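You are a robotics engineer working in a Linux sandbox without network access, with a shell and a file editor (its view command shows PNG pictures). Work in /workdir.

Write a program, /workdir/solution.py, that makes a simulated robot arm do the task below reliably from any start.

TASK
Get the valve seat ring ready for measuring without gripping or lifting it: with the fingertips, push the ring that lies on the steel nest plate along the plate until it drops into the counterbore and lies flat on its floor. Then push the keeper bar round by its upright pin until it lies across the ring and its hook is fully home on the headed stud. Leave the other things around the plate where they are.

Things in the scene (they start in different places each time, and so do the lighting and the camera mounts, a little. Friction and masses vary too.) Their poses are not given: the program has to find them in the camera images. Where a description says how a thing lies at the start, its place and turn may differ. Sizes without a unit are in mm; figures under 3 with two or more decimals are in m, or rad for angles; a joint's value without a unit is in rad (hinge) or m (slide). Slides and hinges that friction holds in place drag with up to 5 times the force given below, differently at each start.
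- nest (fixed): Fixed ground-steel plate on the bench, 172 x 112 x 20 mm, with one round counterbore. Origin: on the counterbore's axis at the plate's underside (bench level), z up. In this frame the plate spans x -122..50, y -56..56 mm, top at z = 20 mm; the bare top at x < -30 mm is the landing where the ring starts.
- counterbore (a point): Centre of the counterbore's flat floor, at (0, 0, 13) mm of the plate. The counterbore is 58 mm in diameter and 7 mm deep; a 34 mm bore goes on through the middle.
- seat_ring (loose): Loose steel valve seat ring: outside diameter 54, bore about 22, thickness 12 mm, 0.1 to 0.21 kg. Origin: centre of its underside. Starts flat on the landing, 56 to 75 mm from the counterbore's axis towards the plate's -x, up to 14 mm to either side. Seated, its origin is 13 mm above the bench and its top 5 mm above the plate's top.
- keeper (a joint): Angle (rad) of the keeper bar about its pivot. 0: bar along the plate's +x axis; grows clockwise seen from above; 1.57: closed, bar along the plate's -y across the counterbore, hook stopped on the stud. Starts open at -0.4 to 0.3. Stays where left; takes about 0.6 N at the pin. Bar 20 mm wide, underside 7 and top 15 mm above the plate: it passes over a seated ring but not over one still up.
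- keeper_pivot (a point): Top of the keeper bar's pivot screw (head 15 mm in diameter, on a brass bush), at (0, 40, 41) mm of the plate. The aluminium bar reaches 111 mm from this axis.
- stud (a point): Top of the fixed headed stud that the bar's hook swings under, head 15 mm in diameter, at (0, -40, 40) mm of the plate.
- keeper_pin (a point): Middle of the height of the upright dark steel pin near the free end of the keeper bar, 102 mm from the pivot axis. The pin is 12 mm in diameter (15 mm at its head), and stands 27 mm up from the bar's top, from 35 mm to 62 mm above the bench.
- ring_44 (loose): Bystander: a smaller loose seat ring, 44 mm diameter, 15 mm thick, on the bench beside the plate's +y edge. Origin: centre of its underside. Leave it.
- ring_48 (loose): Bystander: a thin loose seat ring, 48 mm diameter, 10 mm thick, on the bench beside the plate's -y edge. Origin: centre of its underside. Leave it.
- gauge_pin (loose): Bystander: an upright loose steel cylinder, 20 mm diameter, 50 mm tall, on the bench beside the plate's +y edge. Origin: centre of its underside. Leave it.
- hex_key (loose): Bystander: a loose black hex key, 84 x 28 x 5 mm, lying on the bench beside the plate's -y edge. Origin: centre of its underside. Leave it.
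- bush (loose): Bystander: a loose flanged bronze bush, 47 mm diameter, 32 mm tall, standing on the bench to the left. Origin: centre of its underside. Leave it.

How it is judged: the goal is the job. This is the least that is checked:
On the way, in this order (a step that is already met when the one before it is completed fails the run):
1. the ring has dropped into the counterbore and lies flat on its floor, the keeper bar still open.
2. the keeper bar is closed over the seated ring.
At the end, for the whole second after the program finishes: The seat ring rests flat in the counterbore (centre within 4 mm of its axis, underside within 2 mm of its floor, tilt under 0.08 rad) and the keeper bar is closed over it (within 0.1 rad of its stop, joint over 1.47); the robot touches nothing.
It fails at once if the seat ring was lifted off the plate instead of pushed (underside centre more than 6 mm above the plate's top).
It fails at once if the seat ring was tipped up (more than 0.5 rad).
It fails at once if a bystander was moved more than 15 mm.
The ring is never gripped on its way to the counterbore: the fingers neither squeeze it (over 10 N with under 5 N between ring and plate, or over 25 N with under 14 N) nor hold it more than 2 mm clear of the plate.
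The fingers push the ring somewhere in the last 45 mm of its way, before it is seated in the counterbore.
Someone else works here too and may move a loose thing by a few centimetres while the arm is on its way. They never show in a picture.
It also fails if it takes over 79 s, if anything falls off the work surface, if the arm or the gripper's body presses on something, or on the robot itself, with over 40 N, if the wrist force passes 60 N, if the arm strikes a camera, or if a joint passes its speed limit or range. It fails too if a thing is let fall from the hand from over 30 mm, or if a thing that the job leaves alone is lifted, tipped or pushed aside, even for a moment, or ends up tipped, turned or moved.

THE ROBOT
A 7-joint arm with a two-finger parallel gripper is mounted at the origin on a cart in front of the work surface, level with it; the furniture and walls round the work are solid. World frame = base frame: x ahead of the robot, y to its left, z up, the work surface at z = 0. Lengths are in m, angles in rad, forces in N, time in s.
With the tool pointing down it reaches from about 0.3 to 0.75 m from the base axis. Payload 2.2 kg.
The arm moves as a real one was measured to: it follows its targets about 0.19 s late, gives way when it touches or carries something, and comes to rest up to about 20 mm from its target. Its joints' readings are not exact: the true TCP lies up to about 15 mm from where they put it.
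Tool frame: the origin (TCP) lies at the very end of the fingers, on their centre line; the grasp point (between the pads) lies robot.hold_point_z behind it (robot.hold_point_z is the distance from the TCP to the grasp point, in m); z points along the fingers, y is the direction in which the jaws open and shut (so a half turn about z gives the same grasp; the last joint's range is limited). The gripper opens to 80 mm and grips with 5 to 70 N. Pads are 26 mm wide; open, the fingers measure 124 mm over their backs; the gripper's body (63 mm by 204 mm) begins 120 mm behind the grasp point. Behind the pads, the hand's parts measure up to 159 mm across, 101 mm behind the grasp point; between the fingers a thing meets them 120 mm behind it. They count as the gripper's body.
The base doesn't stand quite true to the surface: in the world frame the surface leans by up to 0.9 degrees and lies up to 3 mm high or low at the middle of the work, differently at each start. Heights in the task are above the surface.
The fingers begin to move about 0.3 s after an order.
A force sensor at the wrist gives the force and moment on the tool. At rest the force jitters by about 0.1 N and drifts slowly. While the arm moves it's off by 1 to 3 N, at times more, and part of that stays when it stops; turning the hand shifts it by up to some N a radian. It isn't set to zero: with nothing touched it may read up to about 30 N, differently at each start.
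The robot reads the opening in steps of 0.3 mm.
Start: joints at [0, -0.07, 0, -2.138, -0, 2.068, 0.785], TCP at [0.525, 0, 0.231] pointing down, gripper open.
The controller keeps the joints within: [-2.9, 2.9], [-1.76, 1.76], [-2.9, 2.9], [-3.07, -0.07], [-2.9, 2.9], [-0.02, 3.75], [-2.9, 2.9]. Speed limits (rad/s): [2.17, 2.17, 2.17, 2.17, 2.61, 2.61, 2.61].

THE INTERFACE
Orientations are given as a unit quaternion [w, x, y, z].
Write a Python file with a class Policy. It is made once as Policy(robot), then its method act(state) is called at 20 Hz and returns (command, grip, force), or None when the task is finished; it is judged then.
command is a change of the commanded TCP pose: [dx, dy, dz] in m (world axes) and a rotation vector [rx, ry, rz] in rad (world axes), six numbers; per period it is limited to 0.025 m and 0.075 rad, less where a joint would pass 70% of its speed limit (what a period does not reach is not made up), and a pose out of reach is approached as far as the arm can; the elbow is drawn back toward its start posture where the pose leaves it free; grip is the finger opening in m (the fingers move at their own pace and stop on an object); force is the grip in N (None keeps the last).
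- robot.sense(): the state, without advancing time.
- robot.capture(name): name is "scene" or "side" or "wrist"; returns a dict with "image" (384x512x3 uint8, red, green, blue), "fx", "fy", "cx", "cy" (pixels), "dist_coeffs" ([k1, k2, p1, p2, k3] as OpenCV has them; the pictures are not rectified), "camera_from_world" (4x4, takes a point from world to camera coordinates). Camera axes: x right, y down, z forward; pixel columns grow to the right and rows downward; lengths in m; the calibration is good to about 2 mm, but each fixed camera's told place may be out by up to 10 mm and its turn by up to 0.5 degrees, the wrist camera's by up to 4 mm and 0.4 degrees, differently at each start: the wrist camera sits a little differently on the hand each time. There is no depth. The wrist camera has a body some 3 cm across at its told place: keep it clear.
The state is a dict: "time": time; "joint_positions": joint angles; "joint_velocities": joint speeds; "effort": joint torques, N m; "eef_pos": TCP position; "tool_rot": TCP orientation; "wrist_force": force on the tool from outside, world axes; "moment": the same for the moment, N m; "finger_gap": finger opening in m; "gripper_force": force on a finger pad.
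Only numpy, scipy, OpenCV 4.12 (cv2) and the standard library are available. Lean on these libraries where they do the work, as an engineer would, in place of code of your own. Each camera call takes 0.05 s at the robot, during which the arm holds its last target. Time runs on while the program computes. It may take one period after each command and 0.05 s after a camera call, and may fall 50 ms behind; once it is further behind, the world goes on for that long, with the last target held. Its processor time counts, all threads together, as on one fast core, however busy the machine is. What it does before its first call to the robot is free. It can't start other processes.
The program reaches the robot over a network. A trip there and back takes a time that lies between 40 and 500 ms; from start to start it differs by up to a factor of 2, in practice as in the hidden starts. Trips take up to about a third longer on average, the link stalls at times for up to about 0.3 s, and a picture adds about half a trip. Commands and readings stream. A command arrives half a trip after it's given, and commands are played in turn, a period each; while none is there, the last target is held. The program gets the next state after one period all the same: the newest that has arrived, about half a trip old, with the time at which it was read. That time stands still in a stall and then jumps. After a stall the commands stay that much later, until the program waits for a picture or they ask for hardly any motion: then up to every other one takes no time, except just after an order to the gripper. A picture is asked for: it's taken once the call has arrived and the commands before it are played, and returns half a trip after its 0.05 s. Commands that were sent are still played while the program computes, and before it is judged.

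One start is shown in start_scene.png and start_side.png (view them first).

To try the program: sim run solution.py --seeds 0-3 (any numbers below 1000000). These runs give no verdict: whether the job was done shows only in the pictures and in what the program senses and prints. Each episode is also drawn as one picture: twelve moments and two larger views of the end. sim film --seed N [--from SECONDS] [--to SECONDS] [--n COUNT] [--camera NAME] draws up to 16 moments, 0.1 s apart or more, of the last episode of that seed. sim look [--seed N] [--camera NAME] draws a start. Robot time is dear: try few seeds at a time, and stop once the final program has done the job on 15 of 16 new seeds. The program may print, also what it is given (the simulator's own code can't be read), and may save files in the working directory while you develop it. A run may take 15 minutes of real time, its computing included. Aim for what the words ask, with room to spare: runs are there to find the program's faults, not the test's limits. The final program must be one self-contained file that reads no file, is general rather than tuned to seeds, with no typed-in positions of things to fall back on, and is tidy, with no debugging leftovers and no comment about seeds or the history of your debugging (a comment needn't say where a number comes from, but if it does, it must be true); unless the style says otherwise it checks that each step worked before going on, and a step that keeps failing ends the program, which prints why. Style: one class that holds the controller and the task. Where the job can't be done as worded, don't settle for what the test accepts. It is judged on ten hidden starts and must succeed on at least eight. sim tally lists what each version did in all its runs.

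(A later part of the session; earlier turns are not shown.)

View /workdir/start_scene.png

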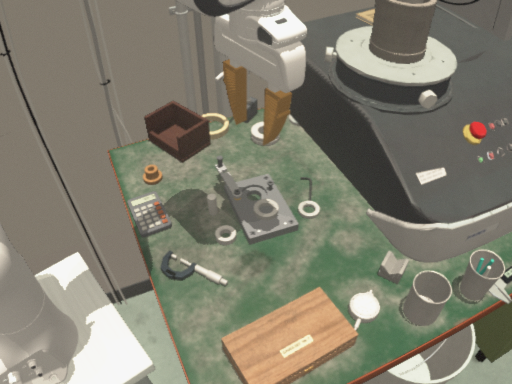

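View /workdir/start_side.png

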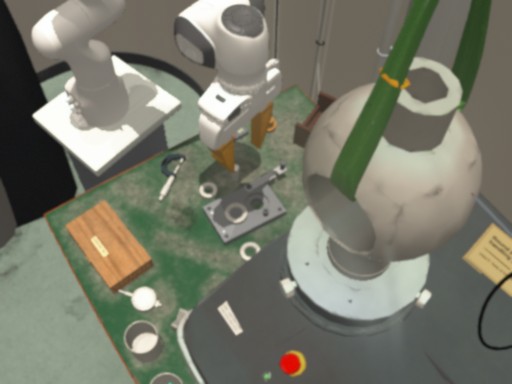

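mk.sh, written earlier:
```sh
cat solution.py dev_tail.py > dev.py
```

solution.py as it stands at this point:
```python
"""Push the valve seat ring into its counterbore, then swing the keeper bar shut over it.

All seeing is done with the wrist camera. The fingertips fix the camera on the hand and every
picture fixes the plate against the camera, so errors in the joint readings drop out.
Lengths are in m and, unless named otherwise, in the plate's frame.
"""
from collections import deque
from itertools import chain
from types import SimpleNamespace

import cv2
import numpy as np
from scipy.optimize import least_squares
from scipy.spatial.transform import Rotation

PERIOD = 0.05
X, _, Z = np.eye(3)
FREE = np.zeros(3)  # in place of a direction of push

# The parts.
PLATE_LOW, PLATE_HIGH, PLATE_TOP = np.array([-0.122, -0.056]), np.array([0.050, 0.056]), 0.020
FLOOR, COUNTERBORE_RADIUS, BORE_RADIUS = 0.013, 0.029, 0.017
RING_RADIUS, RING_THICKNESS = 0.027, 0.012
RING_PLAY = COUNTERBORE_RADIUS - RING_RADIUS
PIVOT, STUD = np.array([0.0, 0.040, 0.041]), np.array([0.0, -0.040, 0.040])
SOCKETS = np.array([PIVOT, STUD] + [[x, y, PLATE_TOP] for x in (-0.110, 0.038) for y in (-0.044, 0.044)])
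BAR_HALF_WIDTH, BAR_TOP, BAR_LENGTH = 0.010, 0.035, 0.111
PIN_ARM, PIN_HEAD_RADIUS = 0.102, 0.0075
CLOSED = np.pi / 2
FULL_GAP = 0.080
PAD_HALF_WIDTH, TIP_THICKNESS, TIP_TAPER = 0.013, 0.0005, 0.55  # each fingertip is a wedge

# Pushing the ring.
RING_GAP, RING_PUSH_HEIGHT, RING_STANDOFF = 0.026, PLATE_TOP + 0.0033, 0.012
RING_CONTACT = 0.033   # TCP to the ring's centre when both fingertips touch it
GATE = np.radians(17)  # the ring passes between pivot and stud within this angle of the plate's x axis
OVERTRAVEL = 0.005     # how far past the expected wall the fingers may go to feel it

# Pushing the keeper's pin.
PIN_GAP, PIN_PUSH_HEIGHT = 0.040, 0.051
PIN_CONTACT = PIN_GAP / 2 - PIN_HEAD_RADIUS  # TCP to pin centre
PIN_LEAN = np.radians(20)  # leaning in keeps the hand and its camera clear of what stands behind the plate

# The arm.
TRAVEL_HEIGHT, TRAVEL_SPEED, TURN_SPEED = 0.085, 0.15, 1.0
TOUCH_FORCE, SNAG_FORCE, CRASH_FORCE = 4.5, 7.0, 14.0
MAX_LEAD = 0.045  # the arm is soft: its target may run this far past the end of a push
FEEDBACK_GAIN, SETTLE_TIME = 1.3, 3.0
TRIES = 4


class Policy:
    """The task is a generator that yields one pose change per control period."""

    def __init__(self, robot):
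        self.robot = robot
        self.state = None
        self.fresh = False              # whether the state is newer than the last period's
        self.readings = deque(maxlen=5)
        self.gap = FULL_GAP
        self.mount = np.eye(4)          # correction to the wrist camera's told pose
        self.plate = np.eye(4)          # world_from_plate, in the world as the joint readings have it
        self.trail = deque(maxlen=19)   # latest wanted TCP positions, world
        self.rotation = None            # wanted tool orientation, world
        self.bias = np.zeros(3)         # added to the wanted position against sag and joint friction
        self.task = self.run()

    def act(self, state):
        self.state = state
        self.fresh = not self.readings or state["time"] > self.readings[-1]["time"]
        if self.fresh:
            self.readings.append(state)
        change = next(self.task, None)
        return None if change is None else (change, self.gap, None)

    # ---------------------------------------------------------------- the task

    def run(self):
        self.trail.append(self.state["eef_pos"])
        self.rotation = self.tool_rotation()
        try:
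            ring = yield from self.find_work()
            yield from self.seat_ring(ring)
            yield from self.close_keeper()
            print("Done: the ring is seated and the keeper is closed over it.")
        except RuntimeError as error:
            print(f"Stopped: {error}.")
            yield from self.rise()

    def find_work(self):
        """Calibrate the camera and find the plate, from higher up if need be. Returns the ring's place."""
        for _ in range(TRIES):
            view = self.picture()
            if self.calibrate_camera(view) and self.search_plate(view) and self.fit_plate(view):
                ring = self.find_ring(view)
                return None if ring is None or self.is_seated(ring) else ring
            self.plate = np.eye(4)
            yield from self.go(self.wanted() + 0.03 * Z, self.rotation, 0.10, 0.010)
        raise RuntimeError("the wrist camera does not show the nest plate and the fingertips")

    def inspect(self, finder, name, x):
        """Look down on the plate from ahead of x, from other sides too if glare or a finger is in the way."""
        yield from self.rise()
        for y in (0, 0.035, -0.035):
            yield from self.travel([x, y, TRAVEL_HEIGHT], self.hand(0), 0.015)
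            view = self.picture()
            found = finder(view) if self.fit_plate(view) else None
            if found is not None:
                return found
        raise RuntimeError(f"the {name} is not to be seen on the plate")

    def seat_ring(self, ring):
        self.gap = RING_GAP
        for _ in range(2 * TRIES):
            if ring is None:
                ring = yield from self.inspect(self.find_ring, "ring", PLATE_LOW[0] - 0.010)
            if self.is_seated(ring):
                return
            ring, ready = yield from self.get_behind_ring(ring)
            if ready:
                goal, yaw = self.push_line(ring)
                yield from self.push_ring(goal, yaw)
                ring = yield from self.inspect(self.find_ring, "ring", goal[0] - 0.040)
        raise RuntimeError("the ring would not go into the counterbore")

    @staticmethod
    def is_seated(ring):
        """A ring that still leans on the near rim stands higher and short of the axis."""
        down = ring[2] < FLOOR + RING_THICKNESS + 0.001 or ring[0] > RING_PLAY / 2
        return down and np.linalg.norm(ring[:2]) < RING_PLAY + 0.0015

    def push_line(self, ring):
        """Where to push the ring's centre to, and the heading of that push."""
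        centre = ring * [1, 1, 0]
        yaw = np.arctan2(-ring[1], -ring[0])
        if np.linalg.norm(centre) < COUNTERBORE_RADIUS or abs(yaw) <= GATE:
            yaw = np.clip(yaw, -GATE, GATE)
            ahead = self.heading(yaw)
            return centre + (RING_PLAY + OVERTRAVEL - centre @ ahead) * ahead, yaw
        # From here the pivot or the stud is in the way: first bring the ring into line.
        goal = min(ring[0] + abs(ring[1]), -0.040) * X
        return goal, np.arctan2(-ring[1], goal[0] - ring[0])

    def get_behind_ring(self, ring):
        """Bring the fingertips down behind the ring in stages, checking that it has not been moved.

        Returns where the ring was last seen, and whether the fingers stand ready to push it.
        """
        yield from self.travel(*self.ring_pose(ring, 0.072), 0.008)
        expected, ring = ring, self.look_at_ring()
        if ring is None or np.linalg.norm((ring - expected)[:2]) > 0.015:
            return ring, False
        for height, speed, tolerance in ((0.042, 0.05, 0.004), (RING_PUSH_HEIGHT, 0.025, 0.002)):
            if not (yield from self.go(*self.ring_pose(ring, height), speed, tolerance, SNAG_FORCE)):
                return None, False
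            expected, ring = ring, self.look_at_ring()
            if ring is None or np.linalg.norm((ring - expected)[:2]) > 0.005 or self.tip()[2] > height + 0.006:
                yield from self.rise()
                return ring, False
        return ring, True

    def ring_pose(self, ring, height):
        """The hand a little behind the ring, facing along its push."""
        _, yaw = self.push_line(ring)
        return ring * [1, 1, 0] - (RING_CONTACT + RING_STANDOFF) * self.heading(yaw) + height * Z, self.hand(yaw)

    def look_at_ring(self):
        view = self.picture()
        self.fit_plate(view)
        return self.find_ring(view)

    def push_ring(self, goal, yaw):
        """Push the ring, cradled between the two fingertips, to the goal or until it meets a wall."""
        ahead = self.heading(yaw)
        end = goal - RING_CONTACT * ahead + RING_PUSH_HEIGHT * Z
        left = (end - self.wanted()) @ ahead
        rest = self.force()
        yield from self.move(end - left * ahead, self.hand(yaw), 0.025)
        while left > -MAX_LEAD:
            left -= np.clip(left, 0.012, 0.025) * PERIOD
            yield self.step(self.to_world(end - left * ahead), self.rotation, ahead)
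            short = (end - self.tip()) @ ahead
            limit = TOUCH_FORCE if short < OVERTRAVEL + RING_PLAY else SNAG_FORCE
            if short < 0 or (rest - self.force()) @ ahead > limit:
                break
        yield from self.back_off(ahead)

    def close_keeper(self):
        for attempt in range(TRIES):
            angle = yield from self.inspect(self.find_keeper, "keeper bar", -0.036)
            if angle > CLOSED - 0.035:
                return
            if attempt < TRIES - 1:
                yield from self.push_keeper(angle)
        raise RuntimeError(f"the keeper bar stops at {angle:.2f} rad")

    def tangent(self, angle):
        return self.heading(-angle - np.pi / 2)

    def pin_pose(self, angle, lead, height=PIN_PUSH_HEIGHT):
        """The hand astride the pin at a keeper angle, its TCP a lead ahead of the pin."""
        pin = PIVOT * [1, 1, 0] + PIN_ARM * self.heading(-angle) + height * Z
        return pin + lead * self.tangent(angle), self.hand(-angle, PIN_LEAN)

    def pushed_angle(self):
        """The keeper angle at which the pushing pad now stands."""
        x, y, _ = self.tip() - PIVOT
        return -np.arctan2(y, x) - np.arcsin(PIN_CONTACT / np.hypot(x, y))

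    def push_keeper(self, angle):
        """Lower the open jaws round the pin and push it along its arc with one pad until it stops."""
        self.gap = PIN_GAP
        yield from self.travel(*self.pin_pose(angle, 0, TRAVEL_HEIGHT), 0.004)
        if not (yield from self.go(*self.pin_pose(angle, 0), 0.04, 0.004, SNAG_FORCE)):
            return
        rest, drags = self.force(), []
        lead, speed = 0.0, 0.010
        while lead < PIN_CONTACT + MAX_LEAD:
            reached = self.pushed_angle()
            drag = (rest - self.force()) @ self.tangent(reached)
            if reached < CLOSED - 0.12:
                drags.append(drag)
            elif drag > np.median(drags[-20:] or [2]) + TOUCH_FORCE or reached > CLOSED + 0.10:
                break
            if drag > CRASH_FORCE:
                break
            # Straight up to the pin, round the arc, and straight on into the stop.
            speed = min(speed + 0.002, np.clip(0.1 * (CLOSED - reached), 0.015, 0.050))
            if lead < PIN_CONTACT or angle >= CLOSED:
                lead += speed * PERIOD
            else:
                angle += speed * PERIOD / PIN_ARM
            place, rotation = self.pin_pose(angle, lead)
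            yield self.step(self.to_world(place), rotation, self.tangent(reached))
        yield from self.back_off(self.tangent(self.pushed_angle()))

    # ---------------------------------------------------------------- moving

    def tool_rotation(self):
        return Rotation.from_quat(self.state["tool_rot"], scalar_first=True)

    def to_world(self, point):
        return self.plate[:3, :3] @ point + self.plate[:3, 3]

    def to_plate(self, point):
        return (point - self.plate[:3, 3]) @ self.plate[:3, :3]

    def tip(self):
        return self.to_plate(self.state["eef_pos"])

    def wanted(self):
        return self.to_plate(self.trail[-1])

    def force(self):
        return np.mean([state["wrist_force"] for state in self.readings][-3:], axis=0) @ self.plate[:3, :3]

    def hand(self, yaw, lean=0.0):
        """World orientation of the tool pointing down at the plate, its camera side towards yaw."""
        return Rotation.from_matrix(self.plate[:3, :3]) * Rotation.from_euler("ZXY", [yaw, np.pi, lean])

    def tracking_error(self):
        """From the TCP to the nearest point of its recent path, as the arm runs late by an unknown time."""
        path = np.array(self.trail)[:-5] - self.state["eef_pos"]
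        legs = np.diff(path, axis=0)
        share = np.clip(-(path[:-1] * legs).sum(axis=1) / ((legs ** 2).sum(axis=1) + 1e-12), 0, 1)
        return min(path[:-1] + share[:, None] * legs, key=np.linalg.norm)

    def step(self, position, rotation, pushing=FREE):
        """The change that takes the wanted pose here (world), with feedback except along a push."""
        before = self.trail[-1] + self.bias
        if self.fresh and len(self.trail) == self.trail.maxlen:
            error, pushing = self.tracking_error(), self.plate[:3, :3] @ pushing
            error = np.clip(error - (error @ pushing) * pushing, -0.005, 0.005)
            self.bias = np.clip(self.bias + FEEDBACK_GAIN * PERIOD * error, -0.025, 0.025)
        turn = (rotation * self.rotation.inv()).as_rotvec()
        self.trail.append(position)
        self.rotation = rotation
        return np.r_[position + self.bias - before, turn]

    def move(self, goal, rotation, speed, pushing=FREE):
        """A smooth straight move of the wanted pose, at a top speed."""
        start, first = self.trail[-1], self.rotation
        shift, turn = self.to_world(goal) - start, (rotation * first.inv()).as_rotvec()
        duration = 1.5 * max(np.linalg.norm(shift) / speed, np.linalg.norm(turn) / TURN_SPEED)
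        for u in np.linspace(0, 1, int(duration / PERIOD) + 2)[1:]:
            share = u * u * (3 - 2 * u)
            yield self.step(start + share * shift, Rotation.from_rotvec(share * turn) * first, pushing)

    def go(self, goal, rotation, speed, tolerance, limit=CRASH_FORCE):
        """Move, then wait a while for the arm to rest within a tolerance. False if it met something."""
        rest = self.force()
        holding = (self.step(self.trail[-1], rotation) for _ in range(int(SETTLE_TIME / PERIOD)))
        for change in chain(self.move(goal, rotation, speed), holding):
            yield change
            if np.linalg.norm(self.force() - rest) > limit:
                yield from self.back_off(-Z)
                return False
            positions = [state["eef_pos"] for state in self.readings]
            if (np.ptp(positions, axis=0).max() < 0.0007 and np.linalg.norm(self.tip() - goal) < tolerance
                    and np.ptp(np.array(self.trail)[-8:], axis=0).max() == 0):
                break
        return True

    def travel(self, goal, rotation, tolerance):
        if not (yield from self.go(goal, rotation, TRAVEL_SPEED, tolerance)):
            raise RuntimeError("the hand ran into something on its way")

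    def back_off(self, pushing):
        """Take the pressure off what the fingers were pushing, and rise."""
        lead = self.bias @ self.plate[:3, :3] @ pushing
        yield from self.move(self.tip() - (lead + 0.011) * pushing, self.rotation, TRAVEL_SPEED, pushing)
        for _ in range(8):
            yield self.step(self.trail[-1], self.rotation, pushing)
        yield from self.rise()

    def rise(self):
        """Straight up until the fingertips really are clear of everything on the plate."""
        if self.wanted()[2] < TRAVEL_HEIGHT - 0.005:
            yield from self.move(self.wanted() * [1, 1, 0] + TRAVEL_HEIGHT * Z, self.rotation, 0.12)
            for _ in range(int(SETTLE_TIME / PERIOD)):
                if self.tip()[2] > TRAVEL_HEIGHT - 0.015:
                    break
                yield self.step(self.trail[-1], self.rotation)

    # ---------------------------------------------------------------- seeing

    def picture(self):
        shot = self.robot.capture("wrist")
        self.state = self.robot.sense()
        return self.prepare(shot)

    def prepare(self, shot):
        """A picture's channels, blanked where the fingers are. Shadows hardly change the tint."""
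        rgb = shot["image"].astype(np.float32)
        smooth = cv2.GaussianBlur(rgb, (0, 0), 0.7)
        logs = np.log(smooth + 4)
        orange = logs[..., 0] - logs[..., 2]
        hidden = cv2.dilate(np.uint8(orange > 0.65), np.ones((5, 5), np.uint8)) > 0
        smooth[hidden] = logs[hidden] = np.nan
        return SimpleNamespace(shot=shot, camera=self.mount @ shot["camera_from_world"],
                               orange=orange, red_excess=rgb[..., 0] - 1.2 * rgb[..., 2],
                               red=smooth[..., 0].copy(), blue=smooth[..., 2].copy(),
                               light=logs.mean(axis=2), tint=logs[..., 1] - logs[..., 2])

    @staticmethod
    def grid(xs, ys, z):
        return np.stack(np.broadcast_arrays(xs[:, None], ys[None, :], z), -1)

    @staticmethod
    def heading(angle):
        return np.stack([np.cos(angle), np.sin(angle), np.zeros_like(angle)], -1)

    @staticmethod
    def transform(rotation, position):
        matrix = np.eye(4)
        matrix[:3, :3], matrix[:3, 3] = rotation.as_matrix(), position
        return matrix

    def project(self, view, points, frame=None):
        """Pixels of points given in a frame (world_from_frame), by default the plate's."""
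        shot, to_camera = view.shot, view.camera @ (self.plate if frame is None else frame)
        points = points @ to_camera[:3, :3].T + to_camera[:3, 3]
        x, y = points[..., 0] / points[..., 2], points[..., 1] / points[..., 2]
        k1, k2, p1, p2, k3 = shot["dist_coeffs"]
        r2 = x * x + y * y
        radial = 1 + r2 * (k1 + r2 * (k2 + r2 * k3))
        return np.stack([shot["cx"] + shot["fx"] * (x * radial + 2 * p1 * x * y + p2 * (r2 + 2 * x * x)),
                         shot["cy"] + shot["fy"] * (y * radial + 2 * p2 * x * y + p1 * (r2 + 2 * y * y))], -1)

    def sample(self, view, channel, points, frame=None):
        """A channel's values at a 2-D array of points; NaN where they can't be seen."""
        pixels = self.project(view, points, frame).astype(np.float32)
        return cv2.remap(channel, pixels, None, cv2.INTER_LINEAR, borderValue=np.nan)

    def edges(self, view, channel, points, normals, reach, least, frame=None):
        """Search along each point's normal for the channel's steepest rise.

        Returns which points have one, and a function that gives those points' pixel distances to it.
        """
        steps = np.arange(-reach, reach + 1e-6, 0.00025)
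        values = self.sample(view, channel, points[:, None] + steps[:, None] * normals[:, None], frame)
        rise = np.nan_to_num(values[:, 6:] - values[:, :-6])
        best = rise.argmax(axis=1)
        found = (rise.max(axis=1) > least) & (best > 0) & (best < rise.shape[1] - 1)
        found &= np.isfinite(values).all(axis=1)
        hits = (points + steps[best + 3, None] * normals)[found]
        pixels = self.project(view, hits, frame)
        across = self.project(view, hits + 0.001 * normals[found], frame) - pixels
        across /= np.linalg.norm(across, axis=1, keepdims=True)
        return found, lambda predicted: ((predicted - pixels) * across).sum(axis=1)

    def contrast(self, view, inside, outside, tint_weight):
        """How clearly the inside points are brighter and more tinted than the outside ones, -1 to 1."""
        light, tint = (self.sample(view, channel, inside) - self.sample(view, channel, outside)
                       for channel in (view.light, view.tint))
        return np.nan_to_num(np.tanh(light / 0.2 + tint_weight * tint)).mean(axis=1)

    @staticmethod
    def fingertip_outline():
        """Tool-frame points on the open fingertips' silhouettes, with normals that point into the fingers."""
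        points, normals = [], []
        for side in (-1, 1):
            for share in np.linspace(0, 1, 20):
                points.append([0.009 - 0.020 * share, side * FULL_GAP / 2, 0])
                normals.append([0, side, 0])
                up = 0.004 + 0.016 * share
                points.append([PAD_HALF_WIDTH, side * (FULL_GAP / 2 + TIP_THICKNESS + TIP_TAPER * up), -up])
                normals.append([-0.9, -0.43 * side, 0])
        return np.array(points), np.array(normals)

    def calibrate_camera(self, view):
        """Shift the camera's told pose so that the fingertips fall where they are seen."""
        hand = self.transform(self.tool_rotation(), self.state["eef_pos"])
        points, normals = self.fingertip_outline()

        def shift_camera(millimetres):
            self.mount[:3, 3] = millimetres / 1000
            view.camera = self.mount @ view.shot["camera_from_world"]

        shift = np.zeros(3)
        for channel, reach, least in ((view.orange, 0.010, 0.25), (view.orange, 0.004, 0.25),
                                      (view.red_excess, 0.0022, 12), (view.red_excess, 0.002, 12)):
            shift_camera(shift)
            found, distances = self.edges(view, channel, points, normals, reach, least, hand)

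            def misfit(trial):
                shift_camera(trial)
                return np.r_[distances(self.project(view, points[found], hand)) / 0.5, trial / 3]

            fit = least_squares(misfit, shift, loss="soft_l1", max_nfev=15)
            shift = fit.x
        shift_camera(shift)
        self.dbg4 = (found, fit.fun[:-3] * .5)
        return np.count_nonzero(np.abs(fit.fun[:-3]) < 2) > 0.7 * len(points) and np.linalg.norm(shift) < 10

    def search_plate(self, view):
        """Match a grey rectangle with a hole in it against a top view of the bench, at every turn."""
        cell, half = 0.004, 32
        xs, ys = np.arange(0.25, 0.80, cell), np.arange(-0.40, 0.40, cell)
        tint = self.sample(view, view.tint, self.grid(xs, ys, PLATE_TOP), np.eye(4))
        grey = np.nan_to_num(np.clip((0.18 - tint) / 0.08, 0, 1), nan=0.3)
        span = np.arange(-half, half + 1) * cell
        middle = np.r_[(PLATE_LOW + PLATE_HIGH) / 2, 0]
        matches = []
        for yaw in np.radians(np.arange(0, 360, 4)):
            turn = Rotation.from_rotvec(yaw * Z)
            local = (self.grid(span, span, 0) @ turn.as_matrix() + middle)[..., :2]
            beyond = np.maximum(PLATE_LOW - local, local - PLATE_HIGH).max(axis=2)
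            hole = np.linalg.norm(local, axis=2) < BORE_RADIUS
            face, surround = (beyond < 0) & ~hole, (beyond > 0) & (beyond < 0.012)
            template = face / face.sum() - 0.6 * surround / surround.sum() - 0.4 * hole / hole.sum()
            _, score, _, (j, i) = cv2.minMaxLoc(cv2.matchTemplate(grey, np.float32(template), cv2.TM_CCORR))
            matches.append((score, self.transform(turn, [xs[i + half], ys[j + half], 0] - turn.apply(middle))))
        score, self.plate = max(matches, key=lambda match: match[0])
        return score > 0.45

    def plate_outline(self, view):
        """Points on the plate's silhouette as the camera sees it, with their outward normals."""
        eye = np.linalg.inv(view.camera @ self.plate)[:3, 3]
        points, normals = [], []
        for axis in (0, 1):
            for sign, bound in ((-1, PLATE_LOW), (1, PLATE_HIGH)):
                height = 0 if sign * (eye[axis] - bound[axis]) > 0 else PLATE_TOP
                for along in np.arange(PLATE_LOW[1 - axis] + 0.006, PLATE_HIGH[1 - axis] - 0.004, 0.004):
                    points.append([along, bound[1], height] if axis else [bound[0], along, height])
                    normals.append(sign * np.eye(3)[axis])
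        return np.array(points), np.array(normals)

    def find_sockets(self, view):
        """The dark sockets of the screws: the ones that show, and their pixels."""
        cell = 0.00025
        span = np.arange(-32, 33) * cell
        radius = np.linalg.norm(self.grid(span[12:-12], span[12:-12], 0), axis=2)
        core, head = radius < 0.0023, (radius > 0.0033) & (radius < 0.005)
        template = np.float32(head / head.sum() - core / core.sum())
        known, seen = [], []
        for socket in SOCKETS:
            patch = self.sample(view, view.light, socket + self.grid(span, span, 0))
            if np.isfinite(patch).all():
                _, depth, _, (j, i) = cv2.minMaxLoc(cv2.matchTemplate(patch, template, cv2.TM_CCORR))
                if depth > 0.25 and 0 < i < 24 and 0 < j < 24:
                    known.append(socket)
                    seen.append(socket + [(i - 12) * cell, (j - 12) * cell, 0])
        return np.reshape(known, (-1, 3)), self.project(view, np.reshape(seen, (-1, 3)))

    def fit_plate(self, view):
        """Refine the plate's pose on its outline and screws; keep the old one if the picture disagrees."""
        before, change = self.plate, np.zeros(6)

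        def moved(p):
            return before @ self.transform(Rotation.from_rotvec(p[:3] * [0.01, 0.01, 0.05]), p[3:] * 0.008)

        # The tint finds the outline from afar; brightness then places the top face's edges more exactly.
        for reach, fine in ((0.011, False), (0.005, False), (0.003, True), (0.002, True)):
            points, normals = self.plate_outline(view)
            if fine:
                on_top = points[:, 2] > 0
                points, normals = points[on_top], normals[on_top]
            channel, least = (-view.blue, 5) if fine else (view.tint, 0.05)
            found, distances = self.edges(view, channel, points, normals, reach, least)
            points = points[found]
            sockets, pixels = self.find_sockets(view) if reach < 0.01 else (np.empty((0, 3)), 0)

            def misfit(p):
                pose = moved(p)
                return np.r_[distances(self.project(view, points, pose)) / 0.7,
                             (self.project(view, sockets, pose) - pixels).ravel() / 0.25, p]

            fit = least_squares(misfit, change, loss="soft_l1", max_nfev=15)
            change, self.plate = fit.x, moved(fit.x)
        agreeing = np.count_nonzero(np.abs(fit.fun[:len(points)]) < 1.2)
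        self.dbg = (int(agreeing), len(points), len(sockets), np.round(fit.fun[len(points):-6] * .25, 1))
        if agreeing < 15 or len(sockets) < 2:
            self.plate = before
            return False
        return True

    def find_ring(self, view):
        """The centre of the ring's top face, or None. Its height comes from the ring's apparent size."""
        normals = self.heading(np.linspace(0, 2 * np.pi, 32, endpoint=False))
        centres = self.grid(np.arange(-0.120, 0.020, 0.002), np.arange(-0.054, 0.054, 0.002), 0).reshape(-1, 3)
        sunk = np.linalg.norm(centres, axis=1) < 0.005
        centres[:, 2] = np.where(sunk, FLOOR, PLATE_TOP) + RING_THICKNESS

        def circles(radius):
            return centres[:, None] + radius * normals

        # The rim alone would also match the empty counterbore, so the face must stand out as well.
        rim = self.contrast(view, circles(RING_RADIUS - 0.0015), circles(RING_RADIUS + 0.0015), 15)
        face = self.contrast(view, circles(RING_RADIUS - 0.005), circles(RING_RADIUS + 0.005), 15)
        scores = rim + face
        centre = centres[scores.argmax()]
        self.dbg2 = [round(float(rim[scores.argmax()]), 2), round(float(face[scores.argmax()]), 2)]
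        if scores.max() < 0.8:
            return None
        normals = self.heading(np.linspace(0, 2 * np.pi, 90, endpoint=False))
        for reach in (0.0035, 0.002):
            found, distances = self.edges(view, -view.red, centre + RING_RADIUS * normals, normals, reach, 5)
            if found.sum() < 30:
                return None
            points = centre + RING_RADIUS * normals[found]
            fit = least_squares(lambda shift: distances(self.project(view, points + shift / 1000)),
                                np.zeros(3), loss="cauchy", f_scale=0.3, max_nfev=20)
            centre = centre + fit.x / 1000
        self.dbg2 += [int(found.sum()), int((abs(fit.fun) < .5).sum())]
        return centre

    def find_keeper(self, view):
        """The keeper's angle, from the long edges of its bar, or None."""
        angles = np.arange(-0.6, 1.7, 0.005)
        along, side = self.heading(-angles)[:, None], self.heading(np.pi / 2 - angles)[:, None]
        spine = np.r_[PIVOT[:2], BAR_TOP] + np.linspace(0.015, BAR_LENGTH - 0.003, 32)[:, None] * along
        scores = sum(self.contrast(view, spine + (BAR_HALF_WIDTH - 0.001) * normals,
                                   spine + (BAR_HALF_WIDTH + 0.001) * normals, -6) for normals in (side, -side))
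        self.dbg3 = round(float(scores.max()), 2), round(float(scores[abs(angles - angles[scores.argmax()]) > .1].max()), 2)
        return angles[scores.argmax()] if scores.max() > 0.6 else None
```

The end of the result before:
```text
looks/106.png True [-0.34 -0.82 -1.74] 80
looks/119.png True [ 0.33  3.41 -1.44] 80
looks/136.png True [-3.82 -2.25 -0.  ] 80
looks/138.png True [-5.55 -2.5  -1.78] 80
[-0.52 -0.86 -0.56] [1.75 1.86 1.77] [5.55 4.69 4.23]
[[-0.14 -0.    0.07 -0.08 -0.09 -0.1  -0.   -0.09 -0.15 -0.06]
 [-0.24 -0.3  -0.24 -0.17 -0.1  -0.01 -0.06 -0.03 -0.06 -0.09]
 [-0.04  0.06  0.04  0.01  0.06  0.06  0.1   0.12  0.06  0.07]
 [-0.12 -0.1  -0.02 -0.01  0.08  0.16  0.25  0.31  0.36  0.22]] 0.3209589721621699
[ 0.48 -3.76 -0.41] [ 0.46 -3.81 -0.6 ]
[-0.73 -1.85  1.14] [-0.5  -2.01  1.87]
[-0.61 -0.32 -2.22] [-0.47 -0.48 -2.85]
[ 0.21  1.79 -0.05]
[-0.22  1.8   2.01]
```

```bash
cd /workdir; cat > edit.py <<'E'
s=open('solution.py').read()
def rep(a,b):
    global s
    assert s.count(a)==1,a
    s=s.replace(a,b)
rep('''    @staticmethod
    def fingertip_outline():''','''    def fingertip_outline(self):''')
rep('''        points, normals = [], []
        for side in (-1, 1):''','''        points, normals, pad = [], [], self.state["finger_gap"] / 2
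        for side in (-1, 1):''')
rep('side * FULL_GAP / 2, 0]','side * pad, 0]')
rep('side * (FULL_GAP / 2 + TIP','side * (pad + TIP')
rep('PLATE_TOP + 0.0033','PLATE_TOP + 0.0035')
rep("OVERTRAVEL = 0.005     # how far past the expected wall the fingers may go to feel it\n","")
rep('(RING_PLAY + OVERTRAVEL - centre @ ahead)','(RING_PLAY / 2 - centre @ ahead)')
a=s.index('        while left > -MAX_LEAD:'); b=s.index('    def close_keeper')
s=s[:a]+'''        while left > -MAX_LEAD:
            # Briskly over the rim, where a slow ring snags, then gently up to the far wall.
            left -= (0.028 if left > 0 else 0.008) * PERIOD
            yield self.step(self.to_world(end - left * ahead), self.rotation, ahead)
            if (end - self.tip()) @ ahead < 0 or (rest - self.force()) @ ahead > SNAG_FORCE:
                break
        yield from self.hold(0.25, ahead)
        yield from self.back_off(ahead)

'''+s[b:]
rep('''        yield from self.move(self.tip() - (lead + 0.011) * pushing, self.rotation, TRAVEL_SPEED, pushing)
        for _ in range(8):
            yield self.step(self.trail[-1], self.rotation, pushing)
''','''        clear = self.tip() - (lead + 0.011) * pushing + 0.004 * Z
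        yield from self.move(clear, self.rotation, TRAVEL_SPEED, pushing)
        yield from self.hold(0.4, pushing)
''')
rep('''    def go(self, goal''','''    def hold(self, duration, pushing=FREE):
        for _ in range(round(duration / PERIOD)):
            yield self.step(self.trail[-1], self.rotation, pushing)

    def go(self, goal''')
rep('''        holding = (self.step(self.trail[-1], rotation) for _ in range(int(SETTLE_TIME / PERIOD)))
''','')
rep('speed), holding)','speed), self.hold(SETTLE_TIME))')
rep('''            for _ in range(int(SETTLE_TIME / PERIOD)):
                if self.tip()[2] > TRAVEL_HEIGHT - 0.015:
                    break
                yield self.step(self.trail[-1], self.rotation)
''','''            for change in self.hold(SETTLE_TIME):
                yield change
                if self.tip()[2] > TRAVEL_HEIGHT - 0.015:
                    break
''')
rep('4.5, 7.0, 14.0','4.5, 8.0, 14.0')
rep('RING_THICKNESS + 0.001 or','RING_THICKNESS + 0.0005 or')
open('solution.py','w').write(s)
E
python3 edit.py; sh mk.sh; sim run dev.py --seeds 12-15 | grep -v "True plate"; sim run dev.py --seeds 106| grep -v "True plate"; sim run dev.py --seeds 139| grep -v "True plate"
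```

```text
seed 12: ran (51.17 s, 1.06 s of it while the program computed)
  peaks (forces smoothed over 0.04 s; joint_speed as a share of its limit): {'wrist_N': 10.18, 'joint_speed': 0.51}
  printed:
    mount [-1.1 -1.2 -3. ]
         ring [-68.3  -7.7  32.4] [0.68, 0.63, 81, 75]
         ring [-68.4  -7.5  31. ] [0.95, 0.75, 90, 90]
         ring [-68.4  -7.4  31.1] [0.95, 0.74, 90, 89]
         ring [-68.5  -7.4  30.9] [0.95, 0.81, 90, 90]
         ring [-7.1 -1.3 29.8] [0.96, 0.83, 90, 72]
         ring [-7.3 -1.3 29.4] [0.96, 0.9, 90, 79]
         ring [-7.  -1.4 30.6] [0.97, 0.85, 90, 60]
         ring [-7.2 -1.7 30.5] [0.9, 0.77, 90, 50]
         ring [ 2.1  0.1 24.6] [0.97, 0.75, 90, 89]
         keeper -0.11 (1.87, 0.29)
         keeper 1.575 (1.33, 0.36)
    Done: the ring is seated and the keeper is closed over it.
seed 13: ran (35.18 s, 0.68 s of it while the program computed)
  peaks (forces smoothed over 0.04 s; joint_speed as a share of its limit): {'wrist_N': 10.05, 'joint_speed': 0.49}
  printed:
    mount [ 1.5 -0.4 -1.2]
         ring [-74.1   7.4  30.7] [0.95, 0.99, 90, 89]
         ring [-74.1   7.4  30.9] [0.96, 0.99, 90, 90]
         ring [-74.2   7.3  31.1] [0.98, 0.98, 90, 90]
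         ring [-74.1   7.4  30.9] [0.98, 0.98, 90, 90]
         ring [-2.  -1.3 24.1] [0.98, 0.99, 90, 89]
         keeper 0.28 (1.76, 0.33)
         keeper 1.57 (1.3, 0.41)
    Done: the ring is seated and the keeper is closed over it.
seed 14: ran (33.84 s, 0.7 s of it while the program computed)
  peaks (forces smoothed over 0.04 s; joint_speed as a share of its limit): {'wrist_N': 8.14, 'joint_speed': 0.53}
  printed:
    mount [ 0.2  1.  -0. ]
         ring [-62.7   1.   31.7] [0.84, 0.91, 90, 81]
         ring [-62.8   1.4  30.8] [0.96, 0.98, 90, 90]
         ring [-62.8   1.4  31. ] [0.98, 0.98, 90, 90]
         ring [-62.7   1.4  31.2] [0.98, 0.98, 90, 90]
         ring [ 2.3 -0.1 24.6] [0.99, 0.98, 90, 90]
         keeper -0.29 (1.78, 0.28)
         keeper 1.57 (0.99, 0.42)
    Done: the ring is seated and the keeper is closed over it.
seed 15: ran (36.09 s, 0.69 s of it while the program computed)
  peaks (forces smoothed over 0.04 s; joint_speed as a share of its limit): {'wrist_N': 10.7, 'joint_speed': 0.51}
  printed:
    mount [-4.3 -0.4 -2.6]
         ring [-64.4  -9.6  29.9] [0.91, 0.93, 88, 88]
         ring [-64.2  -9.7  30.6] [0.98, 0.99, 90, 90]
         ring [-64.2  -9.8  30.8] [0.99, 0.99, 90, 90]
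         ring [-64.3  -9.8  30.9] [0.99, 0.96, 90, 90]
         ring [ 1.8  1.2 23.5] [0.98, 0.98, 90, 87]
         keeper -0.225 (1.89, 0.31)
         keeper 1.57 (1.29, 0.38)
    Done: the ring is seated and the keeper is closed over it.
seed 12 drawn, picture: /workdir/pics/film_17_12.png
seed 13 drawn, picture: /workdir/pics/film_17_13.png
seed 14 drawn, picture: /workdir/pics/film_17_14.png
seed 15 drawn, picture: /workdir/pics/film_17_15.png
4 run
seed 106: ran (34.62 s, 0.57 s of it while the program computed)
  peaks (forces smoothed over 0.04 s; joint_speed as a share of its limit): {'wrist_N': 6.75, 'joint_speed': 0.47}
  printed:
    mount [-0.4 -0.8 -0.6]
         ring [-76.3  12.2  32.2] [0.95, 0.98, 90, 87]
         ring [-76.8  12.5  31.6] [0.98, 0.98, 90, 89]
         ring [-76.9  12.6  31.3] [0.98, 0.97, 90, 90]
         ring [-76.7  12.6  31.2] [0.97, 0.97, 90, 90]
         ring [ 1.9 -0.7 24.6] [1.0, 0.99, 90, 89]
         keeper -0.12 (1.84, 0.4)
         keeper 1.575 (1.53, 0.33)
    Done: the ring is seated and the keeper is closed over it.
seed 106 drawn, picture: /workdir/pics/film_18_106.png
1 run
seed 139: ran (35.43 s, 0.57 s of it while the program computed)
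  peaks (forces smoothed over 0.04 s; joint_speed as a share of its limit): {'wrist_N': 10.03, 'joint_speed': 0.5}
  printed:
    mount [-1.5  1.6 -0.6]
         ring [-80.3   5.8  34. ] [0.96, 0.97, 90, 89]
         ring [-81.9   5.7  30.4] [0.98, 0.98, 90, 90]
         ring [-81.8   5.6  30.8] [0.99, 0.98, 90, 90]
         ring [-81.7   5.7  30.8] [0.93, 0.96, 90, 90]
         ring [ 2.   0.2 24.5] [0.99, 0.95, 90, 90]
         keeper 0.26 (1.63, 0.3)
         keeper 1.575 (1.35, 0.35)
    Done: the ring is seated and the keeper is closed over it.
seed 139 drawn, picture: /workdir/pics/film_19_139.png
1 run
```

```bash
cd /workdir; cat > t12.py <<'E'
import pickle,glob,sys,numpy as np,cv2
np.set_printoptions(precision=1,suppress=True,linewidth=200)
for f in sorted(glob.glob('data/run*'))[-int(sys.argv[1]):]:
    log,pics,mount=pickle.load(open(f,'rb'))
    print(f,mount[:3,3]*1e3,len(pics))
    if not any(abs(mount[0,3]*1e3-float(a))<.06 for a in sys.argv[2:]): continue
    F0=None
    for i,(st,ref,b,T,name) in enumerate(log):
        if 'push_ring' in name and 'rise' not in name:
            if F0 is None: F0=st['wrist_force']
            R=T[:3,:3]; tip=(st['eef_pos']-T[:3,3])@R*1e3
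            if tip[0]>-55 and i%2==0: print('%5.2f'%st['time'],name[-20:].ljust(20),'ref',(ref-T[:3,3])@R*1e3,'tip',tip,'b',b@R*1e3,'F',(st['wrist_force']-F0)@R)
    if len(pics)>7:
        cv2.imwrite('z.png',np.hstack([cv2.resize(p[0]['image'][60:240,160:340,::-1],None,fx=2.5,fy=2.5,interpolation=cv2.INTER_CUBIC) for p in pics[4:8]]))
E
python3 t12.py 6 -1.1 1.5; sim film --seed 12 --from 10.5 --to 14.5 --n 16 --camera wrist
```

```text
data/run_1799218004384.pkl [ 0.2  1.  -0. ] 7
data/run_1799218007233.pkl [ 1.5 -0.4 -1.2] 7
12.03 push_ring            ref [-35.5   3.5  23.5] tip [-52.6   5.5  23. ] b [ 4.1  0.  -0.8] F [-0.3 -0.1 -0.3]
12.12 push_ring            ref [-32.7   3.3  23.5] tip [-50.    5.4  23.2] b [ 4.1 -0.  -0.8] F [-0.1 -0.3  0.1]
12.21 push_ring            ref [-30.9   3.1  23.5] tip [-47.4   5.2  23.4] b [ 4.1 -0.1 -0.8] F [-0.2  0.1  0.1]
12.32 push_ring            ref [-30.1   3.   23.5] tip [-44.1   4.9  23.7] b [ 4.1 -0.1 -0.8] F [-0.3  0.1  0.1]
12.40 push_ring            ref [-29.3   2.9  23.5] tip [-42.    4.9  23.5] b [ 4.1 -0.2 -0.8] F [-0.4 -0.1 -0. ]
12.52 push_ring            ref [-28.5   2.9  23.5] tip [-38.8   4.5  23.5] b [ 4.1 -0.3 -0.8] F [-0.1 -0.2 -0.2]
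12.61 push_ring            ref [-27.7   2.8  23.5] tip [-36.1   4.2  23.5] b [ 4.1 -0.4 -0.8] F [-0.1 -0.2 -0.4]
12.72 push_ring            ref [-26.9   2.7  23.5] tip [-33.    3.9  23.6] b [ 4.1 -0.5 -0.8] F [-0.2  0.1 -0.1]
12.82 push_ring            ref [-26.1   2.6  23.5] tip [-32.    3.8  23.4] b [ 4.1 -0.6 -0.8] F [-1.1 -0.2  0.2]
12.93 push_ring/hold       ref [-25.7   2.6  23.5] tip [-31.7   3.7  23.2] b [ 4.  -0.6 -0.7] F [-1.7 -0.1  0.7]
13.01 push_ring/hold       ref [-25.7   2.6  23.5] tip [-31.4   3.5  23.3] b [ 4.  -0.7 -0.7] F [-0.8 -0.1  1.3]
13.12 push_ring/hold       ref [-25.7   2.6  23.5] tip [-30.2   3.   24.2] b [ 4.  -0.7 -0.8] F [-1.  -0.1  0.9]
13.22 h_ring/back_off/move ref [-35.2   3.5  26. ] tip [-28.9   2.7  24.7] b [ 4.  -0.7 -0.9] F [-1.  -0.1  0.5]
13.32 h_ring/back_off/move ref [-44.7   4.3  28.5] tip [-27.8   2.6  24.7] b [ 4.  -0.6 -1.1] F [-0.9 -0.   0.9]
13.42 h_ring/back_off/hold ref [-44.7   4.3  28.5] tip [-27.1   2.5  24.6] b [ 4.  -0.6 -1.2] F [-1.1 -0.2  0.8]
13.48 h_ring/back_off/hold ref [-44.7   4.3  28.5] tip [-26.9   2.4  24.7] b [ 4.  -0.6 -1.3] F [-0.9 -0.   1. ]
13.62 h_ring/back_off/hold ref [-44.7   4.3  28.5] tip [-26.8   2.4  24.7] b [ 4.1 -0.5 -1.4] F [-0.7 -0.1  0.9]
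13.72 h_ring/back_off/hold ref [-44.7   4.3  28.5] tip [-27.5   2.2  24.4] b [ 4.1 -0.5 -1.5] F [1.  0.1 1.7]
data/run_1799218011009.pkl [-4.3 -0.4 -2.6] 7
data/run_1799218033450.pkl [-1.1 -1.2 -3. ] 11
11.07 push_ring            ref [-35.5  -3.8  23.5] tip [-53.1  -7.3  22.8] b [ 1.6 -1.4 -1.6] F [ 0.3 -0.   0. ]
11.17 push_ring            ref [-32.8  -3.5  23.5] tip [-50.6  -6.7  22.9] b [ 1.6 -1.2 -1.5] F [-0.5 -0.3 -0.2]
11.28 push_ring            ref [-31.   -3.3  23.5] tip [-47.6  -5.9  22.9] b [ 1.6 -1.1 -1.4] F [-0.5  0.2 -0. ]
11.38 push_ring            ref [-30.2  -3.3  23.5] tip [-44.6  -5.3  23.1] b [ 1.5 -1.  -1.4] F [-0.1  0.3 -0.2]
11.47 push_ring            ref [-29.4  -3.2  23.5] tip [-41.9  -4.7  23.1] b [ 1.5 -0.9 -1.3] F [-0.9 -0.3 -0. ]
11.57 push_ring            ref [-28.6  -3.1  23.5] tip [-41.1  -4.8  22.9] b [ 1.5 -0.9 -1.2] F [-2.5 -1.4  0.7]
11.68 push_ring            ref [-27.8  -3.   23.5] tip [-40.7  -5.4  22.8] b [ 1.5 -0.8 -1.1] F [-2.6 -1.3  0.4]
11.78 push_ring            ref [-27.   -2.9  23.5] tip [-40.5  -5.6  22.6] b [ 1.5 -0.6 -1. ] F [-3.3 -1.1  0.7]
11.88 push_ring            ref [-26.2  -2.8  23.5] tip [-40.5  -5.7  22.6] b [ 1.5 -0.5 -0.9] F [-3.4 -1.1  0.8]
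11.97 push_ring            ref [-25.4  -2.7  23.5] tip [-40.4  -5.6  22.6] b [ 1.5 -0.3 -0.8] F [-3.7 -1.2  0.7]
12.05 push_ring            ref [-24.6  -2.7  23.5] tip [-40.4  -5.6  22.7] b [ 1.5 -0.1 -0.7] F [-4.4 -1.3  0.8]
12.17 push_ring            ref [-23.8  -2.6  23.5] tip [-40.3  -5.6  22.8] b [ 1.4  0.  -0.6] F [-4.3 -1.5  1. ]
12.26 push_ring            ref [-23.   -2.5  23.5] tip [-40.2  -5.5  22.8] b [ 1.4  0.2 -0.5] F [-4.8 -1.7  0.9]
12.37 push_ring            ref [-22.2  -2.4  23.5] tip [-40.2  -5.5  22.9] b [ 1.4  0.3 -0.4] F [-5.2 -1.8  0.9]
12.48 push_ring            ref [-21.4  -2.3  23.5] tip [-40.1  -5.5  23. ] b [ 1.4  0.5 -0.4] F [-5.5 -1.8  1.1]
12.57 push_ring            ref [-20.6  -2.2  23.5] tip [-40.   -5.4  23.1] b [ 1.4  0.6 -0.3] F [-5.8 -1.8  1.1]
12.67 push_ring            ref [-19.8  -2.1  23.5] tip [-39.9  -5.4  23.2] b [ 1.4  0.7 -0.3] F [-6.  -2.1  1.2]
12.77 push_ring            ref [-19.   -2.1  23.5] tip [-39.8  -5.4  23.4] b [ 1.3  0.9 -0.3] F [-6.3 -2.1  1.5]
12.88 push_ring            ref [-18.2  -2.   23.5] tip [-39.7  -5.3  23.6] b [ 1.3  1.  -0.3] F [-6.6 -2.1  1.6]
12.97 push_ring            ref [-17.5  -1.9  23.5] tip [-39.7  -5.3  23.8] b [ 1.3  1.1 -0.3] F [-7.1 -2.4  1.6]
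13.05 push_ring            ref [-16.7  -1.8  23.5] tip [-39.5  -5.3  23.9] b [ 1.3  1.2 -0.3] F [-7.  -2.4  1.8]
13.17 push_ring            ref [-15.9  -1.7  23.5] tip [-39.5  -5.3  24. ] b [ 1.3  1.4 -0.4] F [-7.5 -2.4  1.7]
13.28 push_ring            ref [-15.1  -1.6  23.5] tip [-39.4  -5.3  24.1] b [ 1.3  1.5 -0.5] F [-7.7 -2.6  1.9]
13.38 push_ring/hold       ref [-14.7  -1.6  23.5] tip [-39.3  -5.3  24.2] b [ 1.3  1.6 -0.6] F [-8.3 -2.2  2. ]
13.47 push_ring/hold       ref [-14.7  -1.6  23.5] tip [-39.3  -5.3  24.2] b [ 1.3  1.8 -0.6] F [-8.4 -2.3  2. ]
13.57 push_ring/hold       ref [-14.7  -1.6  23.5] tip [-39.2  -5.2  24.3] b [ 1.2  1.9 -0.7] F [-8.8 -2.7  2.2]
13.67 h_ring/back_off/move ref [-20.4  -2.4  24.2] tip [-39.2  -5.3  24.3] b [ 1.2  2.  -0.8] F [-9.1 -2.6  2.3]
13.75 h_ring/back_off/move ref [-33.1  -4.1  25.9] tip [-39.2  -5.2  24.3] b [ 1.2  2.1 -0.9] F [-9.  -2.6  2.6]
13.87 h_ring/back_off/move ref [-45.8  -5.8  27.5] tip [-39.2  -5.3  24.2] b [ 1.2  2.3 -1. ] F [-9.3 -2.7  2.7]
13.97 h_ring/back_off/move ref [-51.5  -6.6  28.3] tip [-39.2  -5.3  24.1] b [ 1.2  2.4 -1.1] F [-9.3 -2.8  2.3]
14.07 h_ring/back_off/hold ref [-51.5  -6.6  28.3] tip [-39.4  -5.4  24. ] b [ 1.2  2.5 -0.9] F [-7.7 -2.3  2. ]
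14.18 h_ring/back_off/hold ref [-51.5  -6.6  28.3] tip [-40.1  -5.9  23.9] b [ 1.2  2.6 -0.5] F [-3.7 -1.   0.6]
14.28 h_ring/back_off/hold ref [-51.5  -6.6  28.3] tip [-41.7  -5.6  23. ] b [ 1.2  2.7 -0.1] F [-0.4 -0.8  0.2]
14.38 h_ring/back_off/hold ref [-51.5  -6.6  28.3] tip [-43.9  -5.2  22.1] b [1.2 2.7 0.5] F [0.2 0.1 0. ]
25.56 push_ring/move       ref [-51.2 -12.   23.5] tip [-51.7 -11.1  24.4] b [ 1.9 -1.4 -1.2] F [ 0.1 -0.   0.2]
25.67 push_ring            ref [-48.5 -11.3  23.5] tip [-51.7 -11.1  24.4] b [ 1.9 -1.4 -1.2] F [0.1 0.2 0.2]
25.77 push_ring            ref [-45.8 -10.7  23.5] tip [-51.7 -11.1  24.4] b [ 1.9 -1.3 -1.3] F [ 0.  -0.1 -0.1]
25.86 push_ring            ref [-43.  -10.   23.5] tip [-51.7 -11.1  24.4] b [ 1.9 -1.3 -1.4] F [ 0.3 -0.1  0.1]
25.94 push_ring            ref [-40.3  -9.4  23.5] tip [-51.6 -11.2  24.4] b [ 1.9 -1.3 -1.5] F [0.2 0.1 0.1]
26.06 push_ring            ref [-37.6  -8.8  23.5] tip [-51.3 -11.5  24.5] b [ 1.9 -1.3 -1.6] F [0.2 0.2 0.1]
26.15 push_ring            ref [-34.9  -8.1  23.5] tip [-51.  -11.5  24.6] b [ 1.9 -1.3 -1.8] F [ 0.2 -0.4  0.2]
26.26 push_ring            ref [-32.1  -7.5  23.5] tip [-50.  -10.6  24.6] b [ 1.9 -1.4 -1.9] F [ 0.1 -0.3  0.1]
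26.36 push_ring            ref [-30.4  -7.1  23.5] tip [-48.6  -9.4  24.4] b [ 2.  -1.7 -2. ] F [-0.1 -0.2  0. ]
26.46 push_ring            ref [-29.6  -6.9  23.5] tip [-47.1  -7.9  24.2] b [ 2.  -2.  -2.1] F [-0.1 -0.1 -0.2]
26.56 push_ring            ref [-28.8  -6.7  23.5] tip [-45.   -6.8  24.1] b [ 2.1 -2.4 -2.2] F [ 0.2 -0.6 -0.2]
26.66 push_ring            ref [-28.   -6.5  23.5] tip [-42.7  -6.3  24. ] b [ 2.3 -2.9 -2.3] F [-2.3 -1.4  0.9]
26.77 push_ring            ref [-27.3  -6.4  23.5] tip [-42.   -7.   23.8] b [ 2.3 -3.3 -2.3] F [-3.4 -2.3  0.8]
26.86 push_ring            ref [-26.5  -6.2  23.5] tip [-41.5  -7.6  23.5] b [ 2.4 -3.6 -2.3] F [-3.6 -2.2  0.5]
26.96 push_ring            ref [-25.7  -6.   23.5] tip [-39.3  -7.7  23.5] b [ 2.5 -3.8 -2.3] F [ 0.1 -0.3 -0.1]
27.04 push_ring            ref [-24.9  -5.8  23.5] tip [-36.8  -7.2  23.4] b [ 2.5 -3.9 -2.3] F [ 0.5 -0.5  0.3]
27.17 push_ring            ref [-24.1  -5.6  23.5] tip [-34.1  -6.8  23.2] b [ 2.5 -4.1 -2.3] F [ 0.  -0.1  0.2]
27.26 push_ring            ref [-23.4  -5.5  23.5] tip [-33.2  -7.1  22.9] b [ 2.5 -4.2 -2.2] F [ 0.  -0.2 -0.1]
27.35 push_ring            ref [-22.6  -5.3  23.5] tip [-32.6  -7.5  22.8] b [ 2.6 -4.2 -2.1] F [ 0.1 -0.1 -0.2]
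27.47 push_ring            ref [-21.8  -5.1  23.5] tip [-31.8  -7.9  22.7] b [ 2.5 -4.1 -2. ] F [-0.1 -0.2 -0. ]
27.56 push_ring            ref [-21.   -4.9  23.5] tip [-31.1  -8.1  22.7] b [ 2.5 -4.  -1.9] F [-0.4 -0.3 -0.1]
27.66 push_ring/hold       ref [-21.   -4.9  23.5] tip [-30.4  -8.2  22.6] b [ 2.5 -3.9 -1.8] F [-1.  -0.3  0.1]
27.75 push_ring/hold       ref [-21.   -4.9  23.5] tip [-30.3  -8.3  22.5] b [ 2.5 -3.8 -1.7] F [-1.4 -0.2  0.5]
27.85 h_ring/back_off/move ref [-23.2  -5.6  23.8] tip [-30.2  -8.3  22.5] b [ 2.4 -3.6 -1.6] F [-1.6 -0.2  0.5]
27.95 h_ring/back_off/move ref [-34.9  -9.   25.4] tip [-30.   -8.3  22.5] b [ 2.4 -3.5 -1.4] F [-2.  -0.3  0.4]
28.07 h_ring/back_off/move ref [-42.4 -11.2  26.5] tip [-29.9  -8.3  22.5] b [ 2.3 -3.3 -1.3] F [-2.5 -0.4  0.6]
28.16 h_ring/back_off/hold ref [-42.4 -11.2  26.5] tip [-30.   -8.3  22.4] b [ 2.3 -3.1 -1.2] F [-2.3 -0.4  0.8]
28.26 h_ring/back_off/hold ref [-42.4 -11.2  26.5] tip [-30.   -8.3  22.5] b [ 2.3 -3.  -0.9] F [-2.3 -0.6  0.8]
28.36 h_ring/back_off/hold ref [-42.4 -11.2  26.5] tip [-30.2  -8.6  22.4] b [ 2.3 -2.9 -0.6] F [-1.3  0.2  0.6]
28.47 h_ring/back_off/hold ref [-42.4 -11.2  26.5] tip [-32.2 -10.6  22.4] b [ 2.2 -2.7 -0.2] F [ 0.2 -0.1  0.3]
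data/run_1799218092163.pkl [-0.4 -0.8 -0.6] 7
data/run_1799218141232.pkl [-1.5  1.6 -0.6] 7
picture: /workdir/pics/part_1_12.png
```

View /workdir/z.png

View /workdir/pics/part_1_12.png

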